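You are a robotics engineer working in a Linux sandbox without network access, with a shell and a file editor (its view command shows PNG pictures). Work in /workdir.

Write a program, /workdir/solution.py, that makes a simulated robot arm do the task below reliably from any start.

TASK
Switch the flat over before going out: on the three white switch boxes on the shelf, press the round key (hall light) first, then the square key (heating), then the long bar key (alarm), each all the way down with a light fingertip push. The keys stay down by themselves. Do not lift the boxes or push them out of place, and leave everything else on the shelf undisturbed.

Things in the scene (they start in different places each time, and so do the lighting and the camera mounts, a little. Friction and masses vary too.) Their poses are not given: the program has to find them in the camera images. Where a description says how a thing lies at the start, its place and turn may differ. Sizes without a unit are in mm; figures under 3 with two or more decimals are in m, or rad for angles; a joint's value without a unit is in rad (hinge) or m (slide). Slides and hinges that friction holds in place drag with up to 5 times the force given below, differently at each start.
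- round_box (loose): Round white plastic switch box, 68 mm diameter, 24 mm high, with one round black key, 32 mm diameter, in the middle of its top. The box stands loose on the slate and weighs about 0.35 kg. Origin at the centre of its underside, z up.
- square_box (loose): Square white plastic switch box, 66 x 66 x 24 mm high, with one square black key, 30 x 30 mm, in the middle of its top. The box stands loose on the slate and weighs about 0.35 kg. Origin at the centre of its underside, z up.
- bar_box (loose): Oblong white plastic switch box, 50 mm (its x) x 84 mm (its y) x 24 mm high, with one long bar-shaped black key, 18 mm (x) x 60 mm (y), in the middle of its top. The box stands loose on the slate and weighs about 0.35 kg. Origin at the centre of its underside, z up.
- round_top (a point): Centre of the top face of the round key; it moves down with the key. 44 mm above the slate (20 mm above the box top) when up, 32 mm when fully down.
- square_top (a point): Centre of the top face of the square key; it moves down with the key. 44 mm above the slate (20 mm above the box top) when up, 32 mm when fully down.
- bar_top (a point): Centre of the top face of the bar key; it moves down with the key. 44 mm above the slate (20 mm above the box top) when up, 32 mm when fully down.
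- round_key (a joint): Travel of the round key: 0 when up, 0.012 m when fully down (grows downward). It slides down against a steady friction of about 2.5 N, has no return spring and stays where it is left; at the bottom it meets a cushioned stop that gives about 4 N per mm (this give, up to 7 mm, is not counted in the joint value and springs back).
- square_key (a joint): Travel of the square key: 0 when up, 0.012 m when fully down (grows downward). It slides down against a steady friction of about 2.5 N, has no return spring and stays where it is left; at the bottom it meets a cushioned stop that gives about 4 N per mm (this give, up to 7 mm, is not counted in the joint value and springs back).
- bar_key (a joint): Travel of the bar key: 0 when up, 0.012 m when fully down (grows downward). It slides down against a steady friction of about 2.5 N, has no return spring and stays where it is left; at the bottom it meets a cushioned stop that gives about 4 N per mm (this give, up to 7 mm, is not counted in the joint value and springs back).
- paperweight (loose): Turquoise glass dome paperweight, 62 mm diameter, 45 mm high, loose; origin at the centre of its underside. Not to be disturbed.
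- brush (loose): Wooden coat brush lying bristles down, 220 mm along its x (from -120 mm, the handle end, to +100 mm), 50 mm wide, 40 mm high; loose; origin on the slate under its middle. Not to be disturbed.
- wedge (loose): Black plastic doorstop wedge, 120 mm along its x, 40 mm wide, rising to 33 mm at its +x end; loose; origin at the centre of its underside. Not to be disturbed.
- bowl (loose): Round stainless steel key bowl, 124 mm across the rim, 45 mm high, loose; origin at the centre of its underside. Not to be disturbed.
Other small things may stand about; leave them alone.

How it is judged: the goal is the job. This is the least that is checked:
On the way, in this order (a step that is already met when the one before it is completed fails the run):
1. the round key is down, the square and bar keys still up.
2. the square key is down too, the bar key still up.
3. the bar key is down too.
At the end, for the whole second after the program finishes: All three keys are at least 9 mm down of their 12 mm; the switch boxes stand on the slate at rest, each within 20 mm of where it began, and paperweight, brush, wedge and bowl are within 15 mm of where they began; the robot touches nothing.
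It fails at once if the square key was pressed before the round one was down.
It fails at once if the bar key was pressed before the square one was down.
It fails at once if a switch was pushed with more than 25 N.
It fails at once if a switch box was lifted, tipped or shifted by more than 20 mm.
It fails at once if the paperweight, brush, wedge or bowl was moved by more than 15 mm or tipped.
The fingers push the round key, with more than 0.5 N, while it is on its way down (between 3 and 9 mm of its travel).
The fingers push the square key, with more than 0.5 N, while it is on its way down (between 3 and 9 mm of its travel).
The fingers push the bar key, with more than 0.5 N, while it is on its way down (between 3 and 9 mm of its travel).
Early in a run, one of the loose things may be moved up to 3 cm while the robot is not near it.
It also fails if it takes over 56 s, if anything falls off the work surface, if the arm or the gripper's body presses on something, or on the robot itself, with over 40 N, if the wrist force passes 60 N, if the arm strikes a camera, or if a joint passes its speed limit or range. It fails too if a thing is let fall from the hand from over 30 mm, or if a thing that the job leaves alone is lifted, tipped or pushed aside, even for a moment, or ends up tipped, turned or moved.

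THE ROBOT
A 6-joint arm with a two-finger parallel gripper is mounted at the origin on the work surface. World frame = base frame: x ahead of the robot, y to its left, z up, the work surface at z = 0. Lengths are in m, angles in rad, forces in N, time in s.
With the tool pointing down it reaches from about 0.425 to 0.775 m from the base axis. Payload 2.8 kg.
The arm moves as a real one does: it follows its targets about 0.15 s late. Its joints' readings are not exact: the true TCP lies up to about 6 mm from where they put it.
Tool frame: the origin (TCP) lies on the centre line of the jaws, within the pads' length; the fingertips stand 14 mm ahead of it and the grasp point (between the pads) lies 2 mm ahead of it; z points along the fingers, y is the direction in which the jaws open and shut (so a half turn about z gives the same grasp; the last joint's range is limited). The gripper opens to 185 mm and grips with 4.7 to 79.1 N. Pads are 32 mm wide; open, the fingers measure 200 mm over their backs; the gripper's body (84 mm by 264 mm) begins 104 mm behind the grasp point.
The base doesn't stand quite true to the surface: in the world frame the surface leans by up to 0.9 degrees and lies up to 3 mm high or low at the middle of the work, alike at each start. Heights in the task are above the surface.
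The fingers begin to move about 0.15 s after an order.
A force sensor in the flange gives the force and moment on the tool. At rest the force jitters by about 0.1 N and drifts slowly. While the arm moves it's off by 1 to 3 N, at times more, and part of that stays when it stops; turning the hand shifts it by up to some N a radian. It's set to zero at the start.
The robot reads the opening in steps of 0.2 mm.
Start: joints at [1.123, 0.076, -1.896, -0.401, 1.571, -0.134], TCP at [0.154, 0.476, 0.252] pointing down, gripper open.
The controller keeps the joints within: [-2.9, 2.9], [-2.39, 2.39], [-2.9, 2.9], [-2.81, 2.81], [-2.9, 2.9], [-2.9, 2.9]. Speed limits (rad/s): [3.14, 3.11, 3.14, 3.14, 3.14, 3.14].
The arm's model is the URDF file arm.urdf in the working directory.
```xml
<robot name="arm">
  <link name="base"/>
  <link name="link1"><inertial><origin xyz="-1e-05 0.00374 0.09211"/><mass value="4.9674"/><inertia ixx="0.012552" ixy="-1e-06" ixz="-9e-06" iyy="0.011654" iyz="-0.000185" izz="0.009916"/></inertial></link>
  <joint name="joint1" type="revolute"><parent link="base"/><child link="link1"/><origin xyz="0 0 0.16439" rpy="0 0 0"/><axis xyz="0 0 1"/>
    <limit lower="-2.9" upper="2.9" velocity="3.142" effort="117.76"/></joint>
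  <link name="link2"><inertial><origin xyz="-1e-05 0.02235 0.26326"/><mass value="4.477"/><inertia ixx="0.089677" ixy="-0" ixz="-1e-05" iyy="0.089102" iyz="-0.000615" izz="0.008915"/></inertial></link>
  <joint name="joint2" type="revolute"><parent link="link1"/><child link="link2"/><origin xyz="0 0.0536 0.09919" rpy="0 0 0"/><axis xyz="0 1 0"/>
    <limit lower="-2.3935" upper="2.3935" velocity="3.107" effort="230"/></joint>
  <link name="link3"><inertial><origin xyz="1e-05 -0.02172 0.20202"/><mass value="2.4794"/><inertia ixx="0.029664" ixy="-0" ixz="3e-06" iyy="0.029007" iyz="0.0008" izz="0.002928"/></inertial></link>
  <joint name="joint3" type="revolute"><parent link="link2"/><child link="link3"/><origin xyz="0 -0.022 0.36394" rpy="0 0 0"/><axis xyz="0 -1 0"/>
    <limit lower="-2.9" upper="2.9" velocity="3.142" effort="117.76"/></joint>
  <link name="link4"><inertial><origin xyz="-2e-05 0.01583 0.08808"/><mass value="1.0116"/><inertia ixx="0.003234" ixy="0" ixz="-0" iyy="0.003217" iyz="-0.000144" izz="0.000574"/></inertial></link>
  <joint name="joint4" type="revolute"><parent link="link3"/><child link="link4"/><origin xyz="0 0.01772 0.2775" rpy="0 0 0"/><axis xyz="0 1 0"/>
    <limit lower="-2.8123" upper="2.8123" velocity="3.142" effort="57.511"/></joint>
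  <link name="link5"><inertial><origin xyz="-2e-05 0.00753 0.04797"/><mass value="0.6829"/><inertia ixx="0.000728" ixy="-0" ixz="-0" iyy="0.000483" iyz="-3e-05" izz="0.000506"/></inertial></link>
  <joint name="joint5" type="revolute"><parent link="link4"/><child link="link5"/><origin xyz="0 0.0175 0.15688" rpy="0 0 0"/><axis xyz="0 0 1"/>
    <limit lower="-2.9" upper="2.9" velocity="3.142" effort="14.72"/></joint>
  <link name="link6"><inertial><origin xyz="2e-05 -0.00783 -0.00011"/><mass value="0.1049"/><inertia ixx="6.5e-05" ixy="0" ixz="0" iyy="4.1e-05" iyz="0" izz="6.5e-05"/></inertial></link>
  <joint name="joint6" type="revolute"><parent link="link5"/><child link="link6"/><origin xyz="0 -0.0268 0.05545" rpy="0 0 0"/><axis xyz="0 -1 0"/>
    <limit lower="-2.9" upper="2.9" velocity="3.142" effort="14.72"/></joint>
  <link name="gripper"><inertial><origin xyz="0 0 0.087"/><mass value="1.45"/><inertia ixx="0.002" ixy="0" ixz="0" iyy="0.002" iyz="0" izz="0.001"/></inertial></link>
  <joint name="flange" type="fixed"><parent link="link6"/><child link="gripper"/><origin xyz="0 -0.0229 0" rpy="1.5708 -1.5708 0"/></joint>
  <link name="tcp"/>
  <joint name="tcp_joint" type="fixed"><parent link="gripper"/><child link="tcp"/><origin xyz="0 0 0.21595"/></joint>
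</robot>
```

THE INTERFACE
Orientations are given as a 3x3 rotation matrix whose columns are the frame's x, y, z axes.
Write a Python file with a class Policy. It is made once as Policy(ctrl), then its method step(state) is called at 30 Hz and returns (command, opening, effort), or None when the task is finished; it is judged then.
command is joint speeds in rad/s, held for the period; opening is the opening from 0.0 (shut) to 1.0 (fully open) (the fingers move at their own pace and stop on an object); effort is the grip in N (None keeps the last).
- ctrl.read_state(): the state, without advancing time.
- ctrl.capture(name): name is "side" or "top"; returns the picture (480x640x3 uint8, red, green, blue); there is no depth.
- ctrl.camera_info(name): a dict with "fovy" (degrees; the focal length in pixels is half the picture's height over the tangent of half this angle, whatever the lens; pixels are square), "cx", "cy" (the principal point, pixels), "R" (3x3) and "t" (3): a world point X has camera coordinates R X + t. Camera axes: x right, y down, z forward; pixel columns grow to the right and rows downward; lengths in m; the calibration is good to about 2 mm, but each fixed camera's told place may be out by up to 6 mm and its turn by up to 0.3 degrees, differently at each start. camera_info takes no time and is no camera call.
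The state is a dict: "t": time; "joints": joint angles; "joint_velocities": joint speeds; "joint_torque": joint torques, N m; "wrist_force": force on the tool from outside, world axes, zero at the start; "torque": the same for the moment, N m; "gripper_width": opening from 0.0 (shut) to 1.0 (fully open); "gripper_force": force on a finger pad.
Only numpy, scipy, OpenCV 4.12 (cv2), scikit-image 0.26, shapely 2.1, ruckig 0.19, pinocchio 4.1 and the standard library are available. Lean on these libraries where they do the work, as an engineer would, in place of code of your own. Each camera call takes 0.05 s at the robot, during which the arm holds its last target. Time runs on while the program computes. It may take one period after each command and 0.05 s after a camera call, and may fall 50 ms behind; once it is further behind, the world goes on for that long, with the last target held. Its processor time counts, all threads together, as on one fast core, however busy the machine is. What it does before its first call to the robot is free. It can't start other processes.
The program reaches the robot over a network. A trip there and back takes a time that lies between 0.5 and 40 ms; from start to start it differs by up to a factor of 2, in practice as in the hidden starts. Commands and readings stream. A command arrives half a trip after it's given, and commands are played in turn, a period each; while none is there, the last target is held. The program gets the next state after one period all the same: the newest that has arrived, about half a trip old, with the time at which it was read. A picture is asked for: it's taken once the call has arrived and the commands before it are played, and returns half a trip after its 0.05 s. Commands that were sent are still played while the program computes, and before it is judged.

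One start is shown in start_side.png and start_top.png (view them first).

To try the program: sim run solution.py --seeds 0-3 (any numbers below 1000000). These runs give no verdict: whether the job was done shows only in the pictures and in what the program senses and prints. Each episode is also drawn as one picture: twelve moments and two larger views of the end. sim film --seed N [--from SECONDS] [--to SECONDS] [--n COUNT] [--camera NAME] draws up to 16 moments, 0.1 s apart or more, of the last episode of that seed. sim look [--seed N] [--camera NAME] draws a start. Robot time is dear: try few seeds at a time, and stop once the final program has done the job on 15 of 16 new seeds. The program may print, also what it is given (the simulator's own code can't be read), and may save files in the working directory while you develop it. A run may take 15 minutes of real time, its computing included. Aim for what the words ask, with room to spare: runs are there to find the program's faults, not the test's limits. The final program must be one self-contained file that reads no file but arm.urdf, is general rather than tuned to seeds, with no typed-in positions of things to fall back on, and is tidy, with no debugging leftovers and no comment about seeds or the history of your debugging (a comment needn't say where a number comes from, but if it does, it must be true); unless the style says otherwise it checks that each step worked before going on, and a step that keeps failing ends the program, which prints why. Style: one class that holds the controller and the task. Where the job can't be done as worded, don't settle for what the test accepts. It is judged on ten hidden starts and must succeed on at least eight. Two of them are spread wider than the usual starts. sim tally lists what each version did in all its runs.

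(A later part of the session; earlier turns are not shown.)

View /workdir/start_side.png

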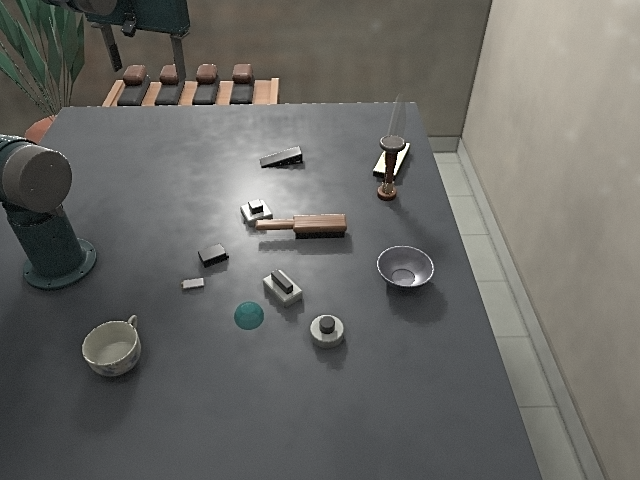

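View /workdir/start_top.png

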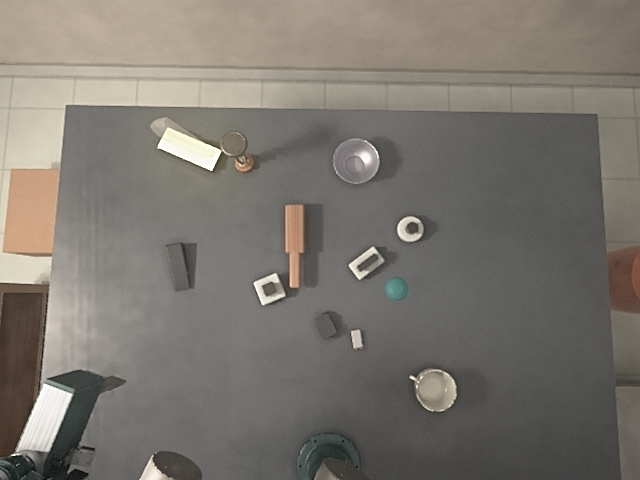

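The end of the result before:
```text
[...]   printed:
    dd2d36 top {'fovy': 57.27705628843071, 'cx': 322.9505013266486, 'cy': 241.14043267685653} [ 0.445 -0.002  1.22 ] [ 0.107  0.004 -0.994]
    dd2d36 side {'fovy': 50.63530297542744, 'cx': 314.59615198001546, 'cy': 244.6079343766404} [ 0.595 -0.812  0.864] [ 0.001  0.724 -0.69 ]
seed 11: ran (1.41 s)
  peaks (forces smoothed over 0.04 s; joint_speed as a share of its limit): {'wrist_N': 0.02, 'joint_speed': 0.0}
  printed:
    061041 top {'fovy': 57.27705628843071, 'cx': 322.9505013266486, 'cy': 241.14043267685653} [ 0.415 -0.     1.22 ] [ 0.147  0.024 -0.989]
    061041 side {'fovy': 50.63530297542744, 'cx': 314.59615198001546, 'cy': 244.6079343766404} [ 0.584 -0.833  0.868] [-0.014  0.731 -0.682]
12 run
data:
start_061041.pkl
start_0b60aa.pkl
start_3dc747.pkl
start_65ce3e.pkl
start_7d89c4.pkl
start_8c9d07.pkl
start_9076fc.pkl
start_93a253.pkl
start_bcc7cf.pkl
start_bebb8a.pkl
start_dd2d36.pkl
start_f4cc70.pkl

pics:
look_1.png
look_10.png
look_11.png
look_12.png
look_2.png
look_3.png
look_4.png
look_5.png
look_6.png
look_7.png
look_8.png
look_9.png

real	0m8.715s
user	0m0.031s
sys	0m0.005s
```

```bash
cd /workdir; cat > common.py <<'E'
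import numpy as np, cv2, pickle, glob
ORDER="9076fc bebb8a 7d89c4 8c9d07 93a253 3dc747 bcc7cf f4cc70 65ce3e 0b60aa dd2d36 061041".split()
def load(i): return pickle.load(open(f'data/start_{ORDER[i]}.pkl','rb'))
def proj(info,X):
    f=240/np.tan(np.radians(info['fovy'])/2)
    c=X@np.array(info['R']).T+np.array(info['t'])
    return c[...,:2]/c[...,2:]*f+[info['cx'],info['cy']]
def rect(img,info,z,x0,x1,y0,y1,res):
    X,Y=np.meshgrid(np.arange(x1,x0,-res),np.arange(y1,y0,-res),indexing='ij')
    uv=proj(info,np.stack([X,Y,np.full_like(X,z)],-1)).astype(np.float32)
    return cv2.remap(img,uv[...,0],uv[...,1],cv2.INTER_CUBIC)
E
python3 -c "
from common import *
print(load(0)['top'][1].keys(), load(0)['state'])
rows=[]
for i in (2,7):
    d=load(i)
    rows.append(np.hstack([rect(*d[n],0.024,0.35,0.95,-0.45,0.45,0.001) for n in ('top','side')]))
cv2.imwrite('m1.png',np.vstack(rows)[...,::-1])
"
```

View /workdir/m1.png

```text
dict_keys(['fovy', 'cx', 'cy', 'R', 't']) {'t': 0.0, 'joints': array([ 1.12299893,  0.07675222, -1.89643549, -0.40046664,  1.57080994,
       -0.13403057]), 'joint_velocities': array([ 0.00055353, -0.00029367, -0.00081867,  0.00031621, -0.00038481,
       -0.00012195]), 'joint_torque': array([-2.63021140e-01, -2.08164346e+01,  1.80033018e+01, -5.40680452e+00,
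       -3.76725542e-02,  7.64499507e-03]), 'wrist_force': array([0., 0., 0.]), 'torque': array([-6.05247164e-05, -8.51602096e-04,  5.15142964e-04]), 'gripper_force': 0.0, 'gripper_width': 0.9995665835951891}
```

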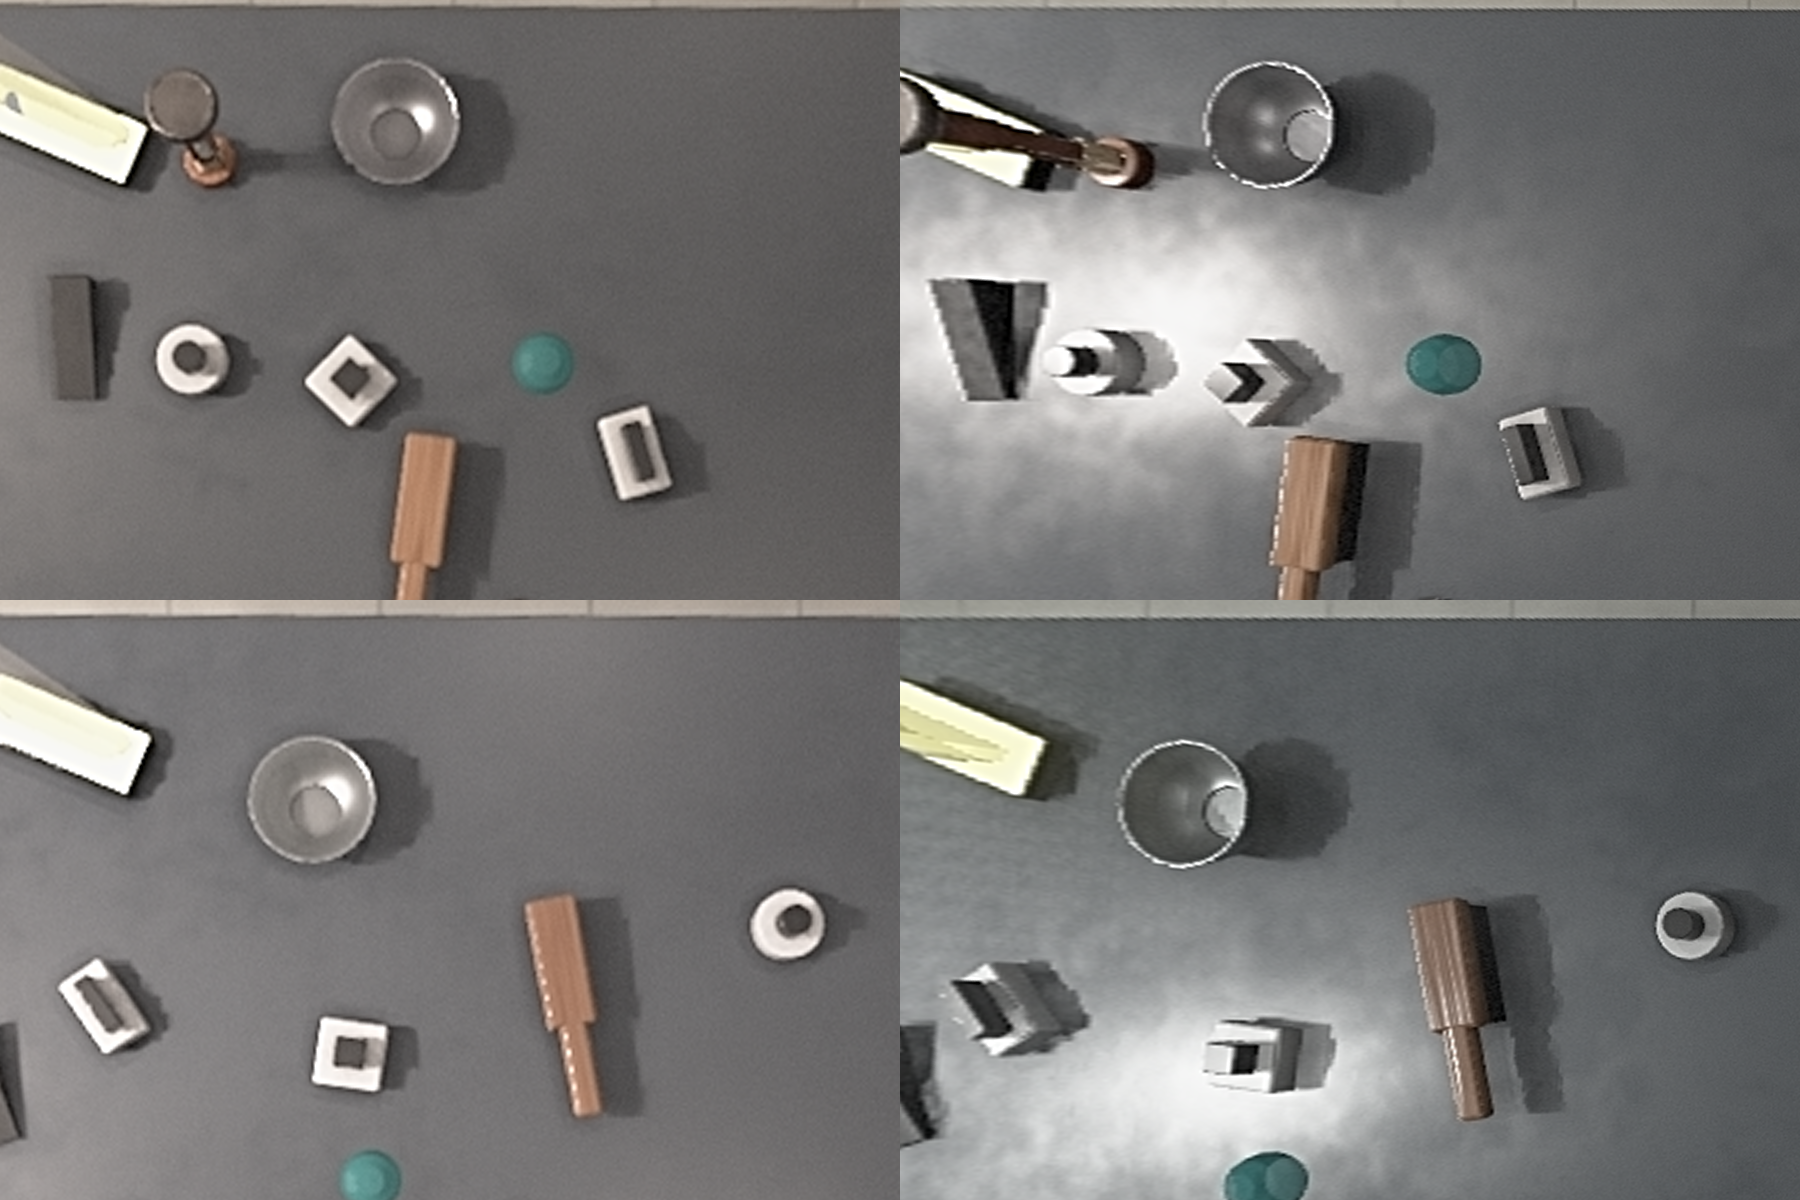

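```bash
cd /workdir; cat > probe2.py <<'E'
import numpy as np, pickle, pinocchio as pin
DT=1/30
class Policy:
    def __init__(s, ctrl):
        s.c=ctrl; s.m=pin.buildModelFromUrdf('arm.urdf'); s.d=s.m.createData(); s.f=s.m.getFrameId('tcp')
        s.g=s.run(); s.log=[]; s.pics=[]; s.q=None; s.op=0.
    def fk(s,q):
        pin.framesForwardKinematics(s.m,s.d,q); return s.d.oMf[s.f].copy()
    def ik(s,p,yaw,q):
        R=pin.rpy.rpyToMatrix(np.pi,0,yaw); q=q.copy()
        for _ in range(20):
            M=s.fk(q); e=np.r_[p-M.translation,pin.log3(R@M.rotation.T)]
            if np.abs(e).max()<1e-7: break
            q+=np.linalg.solve(pin.computeFrameJacobian(s.m,s.d,q,s.f,pin.LOCAL_WORLD_ALIGNED),e)
        return q
    def move(s,g,T):
        a=s.p.copy(); n=int(T/DT)
        for i in range(1,n+1):
            u=i/n; s.p=a+(np.array(g)-a)*(10*u**3-15*u**4+6*u**5)
            q=s.ik(s.p[:3],s.p[3],s.q); v=(q-s.q)/DT; s.q=q; yield v
        for i in range(15): yield np.zeros(6)
        s.pics.append((s.st,{n:(s.c.capture(n), s.c.camera_info(n)) for n in ("top","side")}))
    def run(s):
        s.q=s.st['joints'].copy(); M=s.fk(s.q); print(M)
        s.p=np.r_[M.translation,np.arctan2(M.rotation[1,0],M.rotation[0,0])]; print(s.p)
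        y0=s.p[3]
        yield from s.move(s.p,0.1)
        k=np.round((y0-1.1)/(np.pi/2))*np.pi/2
        yield from s.move([0.5,-0.3,0.13,k],3)
        yield from s.move([0.5,-0.3,0.13,k+np.pi/2],1.5)
    def step(s, st):
        s.st=st
        v=next(s.g,None)
        if v is None:
            pickle.dump((s.log,s.pics),open('data/p2.pkl','wb')); return None
        s.log.append((st,s.q.copy()))
        return v,s.op,20.
E
sim run probe2.py --seeds 1; python3 -c "
from common import *
log,pics=pickle.load(open('data/p2.pkl','rb'))
for st,q in log[::6]: print(round(st['t'],2),np.round((st['joints']-q)*1000,1),np.round(st['wrist_force'],2),round(st['gripper_width'],3))
o=[]
for st,p in pics[1:]:
    u,v=proj(p['side'][1],np.array([0.5,-0.3,0.116])); print(u,v)
    c=cv2.resize(p['side'][0][int(v)-90:int(v)+30,int(u)-60:int(u)+60],None,fx=5.333,fy=5.333,interpolation=cv2.INTER_CUBIC)
    cv2.drawMarker(c,(int((60+u%1+.5)*5.333),int((90+v%1+.5)*5.333)),(255,0,0),cv2.MARKER_CROSS,10)
    o.append(np.vstack([p['top'][0],c]))
cv2.imwrite('m1.png',np.hstack(o)[...,::-1])
"
```

View /workdir/m1.png

```text
seed 1: ran (7.72 s)
  peaks (forces smoothed over 0.04 s; joint_speed as a share of its limit): {'wrist_N': 1.16, 'joint_speed': 0.61}
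  printed:
      R =
        0.308669     0.951169 -0.000860938
        0.951168     -0.30867   -0.0017432
     -0.00192382 -0.000280824    -0.999998
      p = 0.154106 0.475181 0.251703
    
    [0.15410616 0.47518079 0.25170305 1.25700249]
seed 1 drawn, picture: /workdir/pics/film_13_1.png
1 run
0.0 [-0.   0.9  2.6  3.7  0.  -0. ] [0. 0. 0.] 1.0
0.2 [-0.   0.9  2.6  3.6  0.  -0. ] [-0.17 -0.31 -0.44] 0.978
0.4 [ 0.   0.9  2.6  0.8  0.  -0. ] [0.31 0.14 0.02] 0.789
0.6 [ 0.   0.8  1.6  0.1  0.  -0. ] [ 0.03 -0.06 -0.12] 0.586
0.91 [ 5.5  5.7  9.7  1.8 -0.   0.2] [ 0.13  0.5  -0.36] 0.272
1.11 [26.3 27.2 39.   9.8  0.   2.1] [-0.99  1.1  -0.19] 0.068
1.31 [56.7 56.9 76.8 18.   0.   8.7] [-0.96  1.39  1.75] 0.003
1.51 [1.021e+02 8.600e+01 1.076e+02 1.940e+01 1.000e-01 2.560e+01] [-1.04  1.18  0.59] 0.003
1.71 [1.636e+02 1.016e+02 1.166e+02 1.290e+01 1.000e-01 5.970e+01] [-2.36 -0.17 -1.04] 0.003
1.91 [233.6  81.5  98.5  14.2   0.  107.6] [-0.59  1.38  1.76] 0.003
2.11 [278.5   2.1  58.6  51.4   0.  139.1] [-3.56  0.82 -0.56] 0.003
2.31 [ 260.  -113.5    0.7  102.9    0.   118.6] [-0.93 -0.48  2.06] 0.003
2.51 [ 194.9 -177.4  -75.5   98.     0.    62.3] [-4.59  1.19  0.6 ] 0.003
2.71 [ 128.5 -171.7 -128.6   43.6   -0.    12.5] [-3.91 -3.84  0.96] 0.003
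2.91 [  79.3 -137.7 -142.9   -3.2   -0.   -15.2] [-5.54 -1.81 -0.42] 0.003
3.11 [  45.9  -98.5 -122.7  -28.8    0.   -23.4] [-4.54 -2.36 -0.33] 0.003
3.31 [ 23.1 -60.3 -82.1 -27.3   0.  -18.1] [-6.31  0.37 -0.66] 0.003
3.51 [  8.  -28.2 -38.9 -16.5   0.   -9.3] [-7.28 -0.2   0.08] 0.003
3.71 [ 1.  -6.8 -7.6 -4.7  0.  -2.1] [-6.11 -0.04 -0.67] 0.003
3.91 [ 0.3 -2.2 -1.2 -1.6 -0.  -0.5] [-6.76  0.45  0.09] 0.003
4.11 [ 0.3 -1.3  0.1 -0.9  0.  -0.2] [-6.05  0.6  -0.25] 0.003
4.41 [ 0.4 -0.7  0.7 -0.6  0.   9.5] [-6.73  0.35  0.14] 0.003
4.61 [-0.2 -0.6  0.8 -0.6  0.  99.7] [-6.08  0.15  0.11] 0.003
4.81 [-2.000e-01 -6.000e-01  8.000e-01 -5.000e-01  0.000e+00  2.323e+02] [-5.72 -0.13  0.49] 0.003
5.01 [-3.000e-01 -6.000e-01  8.000e-01 -5.000e-01  0.000e+00  3.278e+02] [-5.09 -0.82  0.66] 0.003
5.21 [-3.000e-01 -6.000e-01  8.000e-01 -6.000e-01  0.000e+00  3.387e+02] [-1.95 -0.49 -0.22] 0.003
5.41 [ -0.3  -0.6   0.8  -0.5  -0.  259.6] [-1.23 -0.75 -1.3 ] 0.003
5.61 [ -0.3  -0.6   0.8  -0.5   0.  128.2] [ 0.43  1.49 -0.25] 0.003
5.81 [-0.3 -0.6  0.8 -0.6  0.  24.7] [ 0.74  1.09 -0.16] 0.003
6.01 [-0.3 -0.6  0.8 -0.6 -0.   2.4] [ 0.93  1.61 -0.05] 0.003
6.21 [-0.3 -0.6  0.8 -0.5  0.   0.4] [1.08 1.52 0.23] 0.003
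268.88581941432096 349.7865725691448
268.88581941432096 349.7865725691448
```

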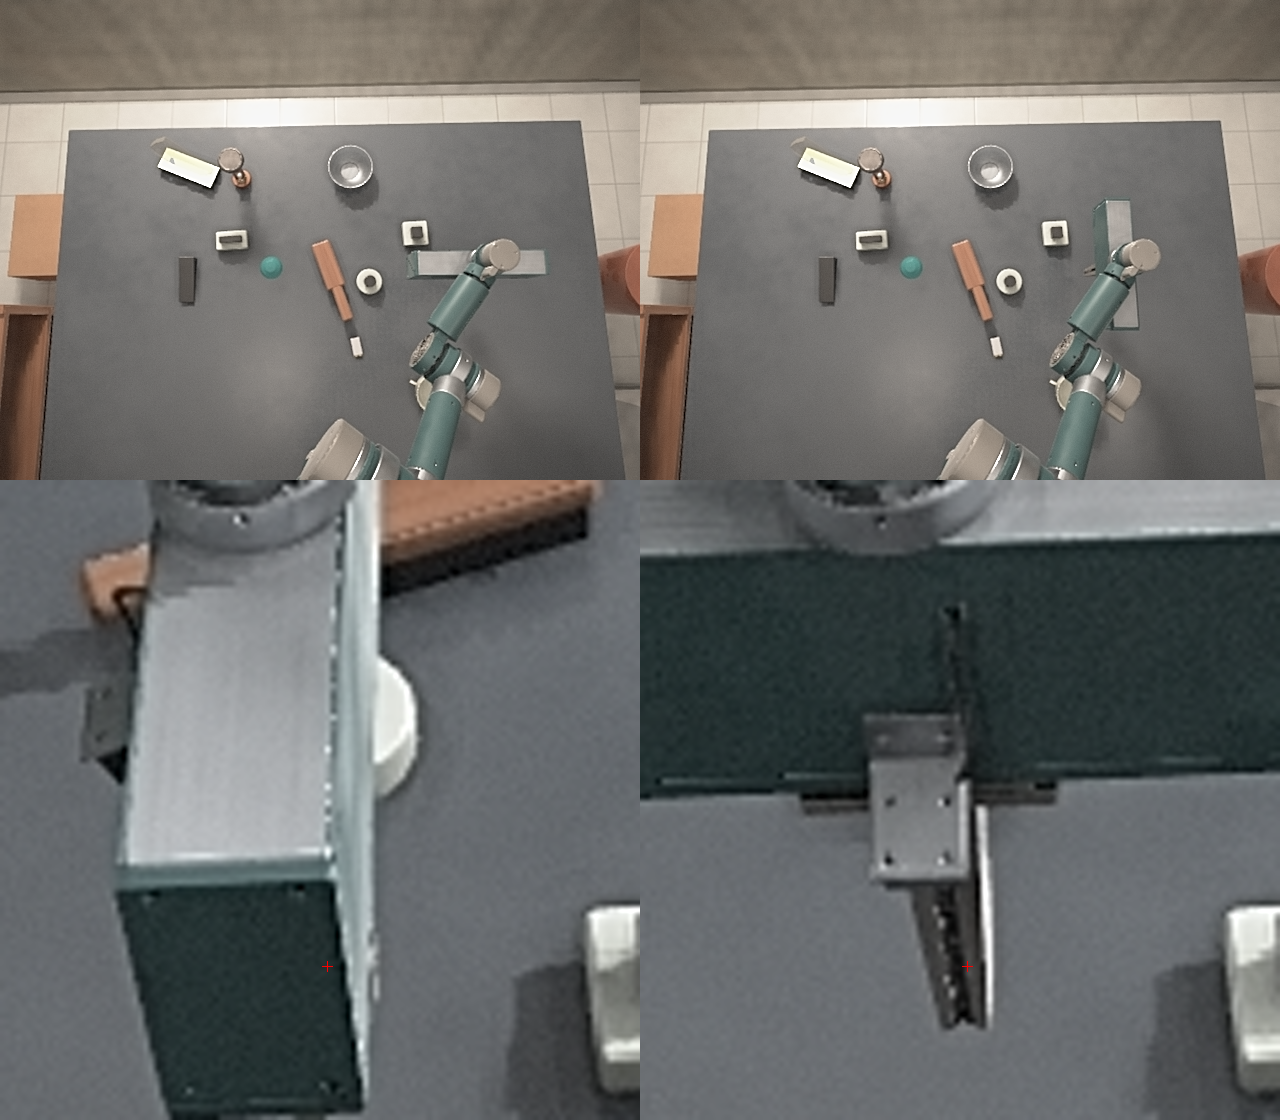

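```bash
cd /workdir; python3 -c "
from common import *
o=[]
for i in (0,1,5,7):
    d=load(i)
    a=cv2.resize(d['top'][0][360:420,70:150],None,fx=6,fy=6,interpolation=cv2.INTER_CUBIC)
    b=cv2.resize(d['side'][0][0:105,80:220],(480,360),interpolation=cv2.INTER_CUBIC)
    o.append(np.vstack([a,b]))
cv2.imwrite('m1.png',np.hstack(o)[...,::-1])
"
```

View /workdir/m1.png

View /workdir/pics/film_13_1.png

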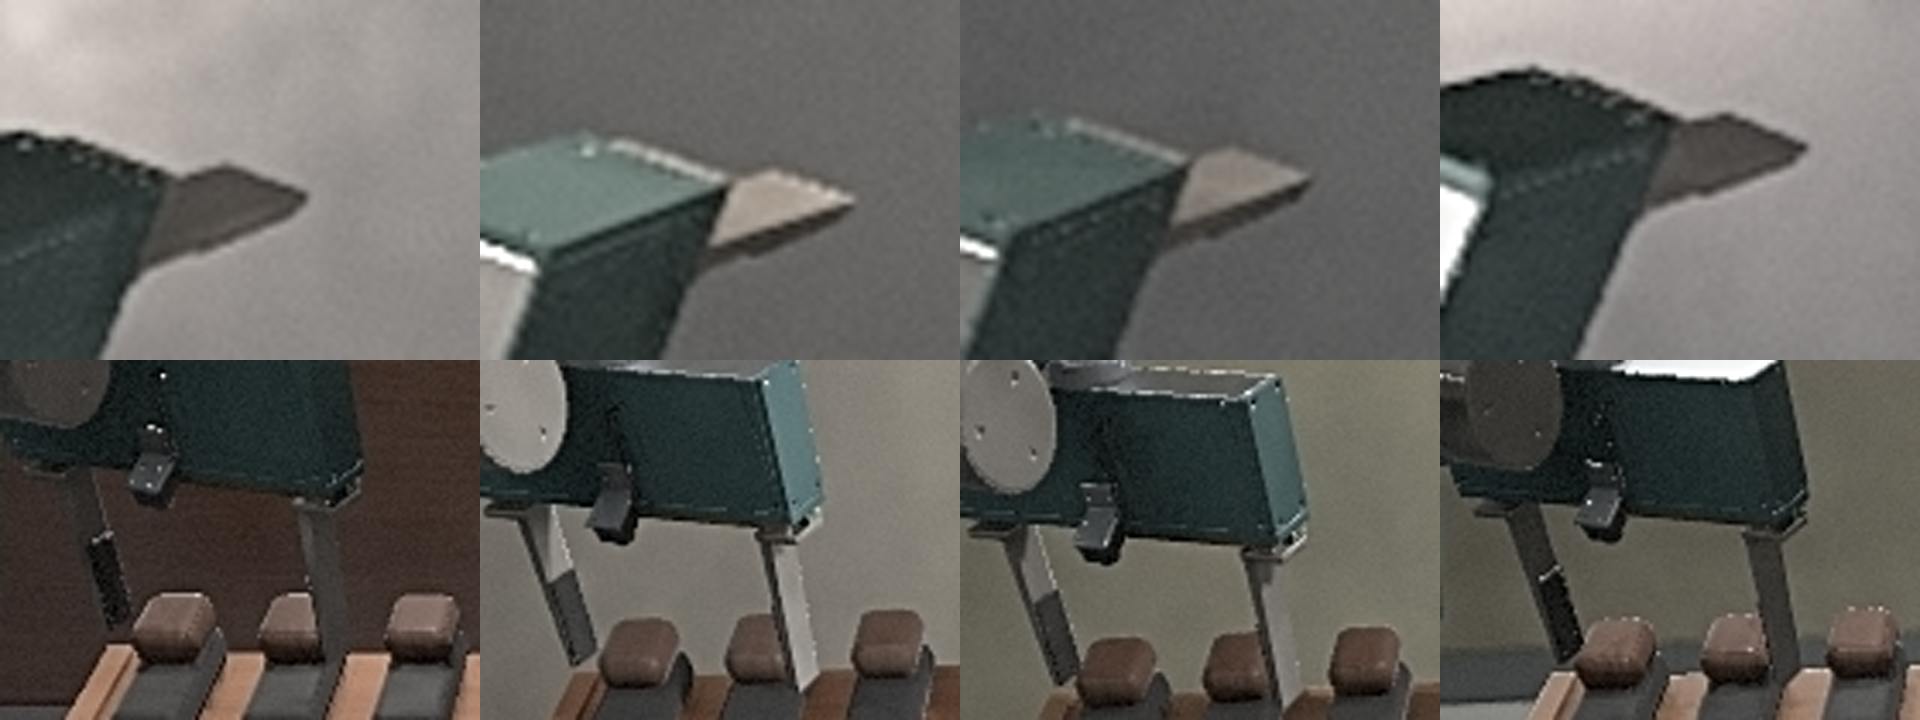

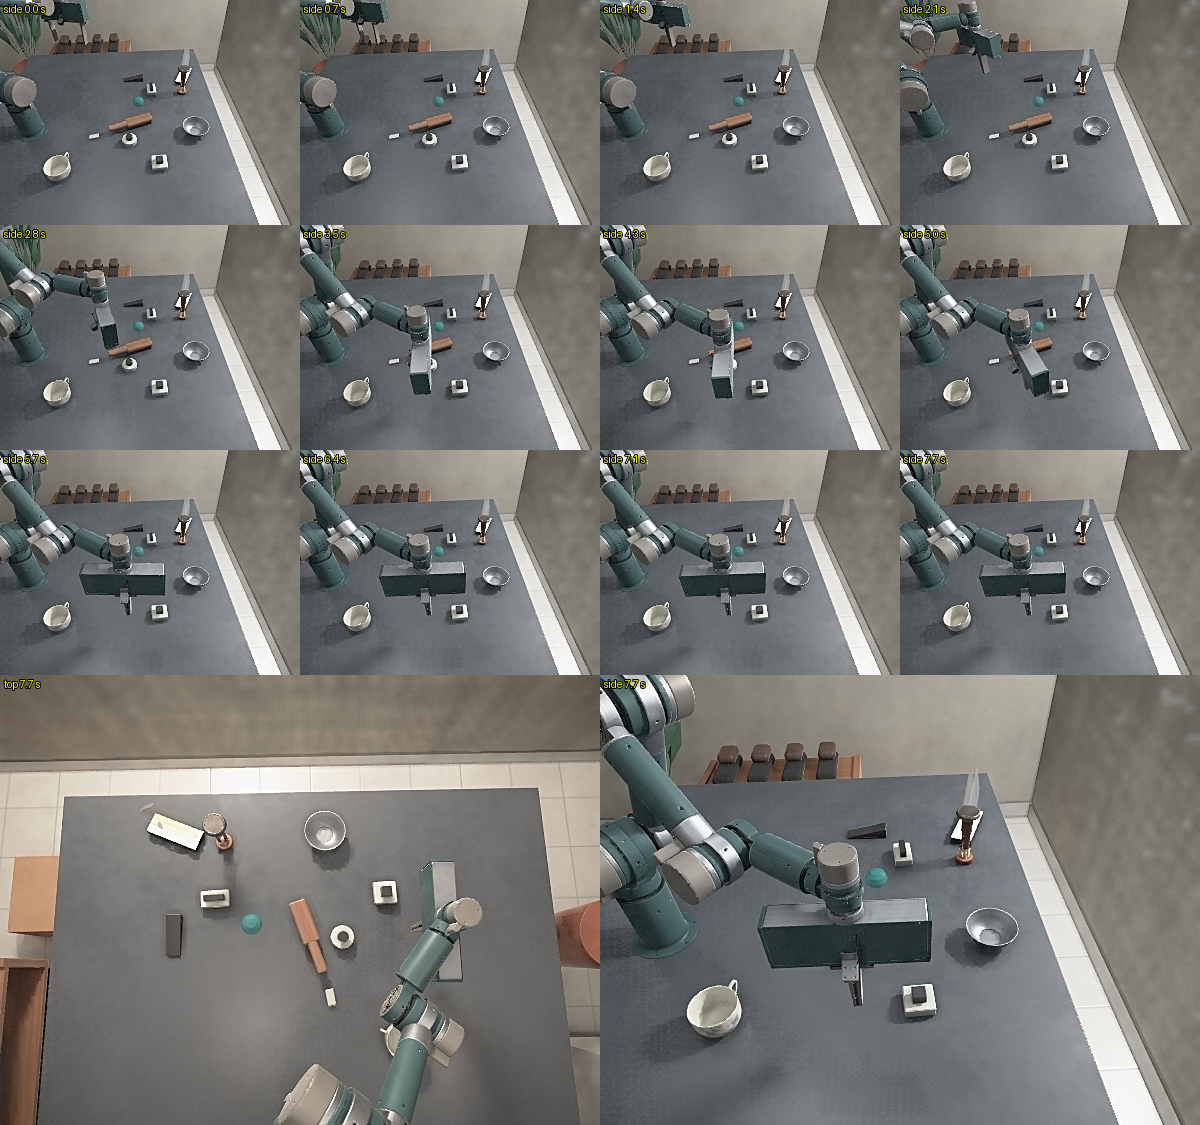

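```bash
cd /workdir; mkdir -p looks; for s in $(seq 100 139); do p=$(sim look --seed $s --camera top | awk '{print $2}'); cp $p looks/top_$s.png; done; python3 -c "
import cv2,numpy as np
ims=[cv2.imread(f'looks/top_{i}.png')[100:430,110:510] for i in range(100,140)]
for k in range(2):
    cv2.imwrite(f'm{k+1}.png',np.vstack([np.hstack(ims[k*20+r*5:k*20+r*5+5]) for r in range(4)]))
"
```

View /workdir/m1.png

View /workdir/m2.png

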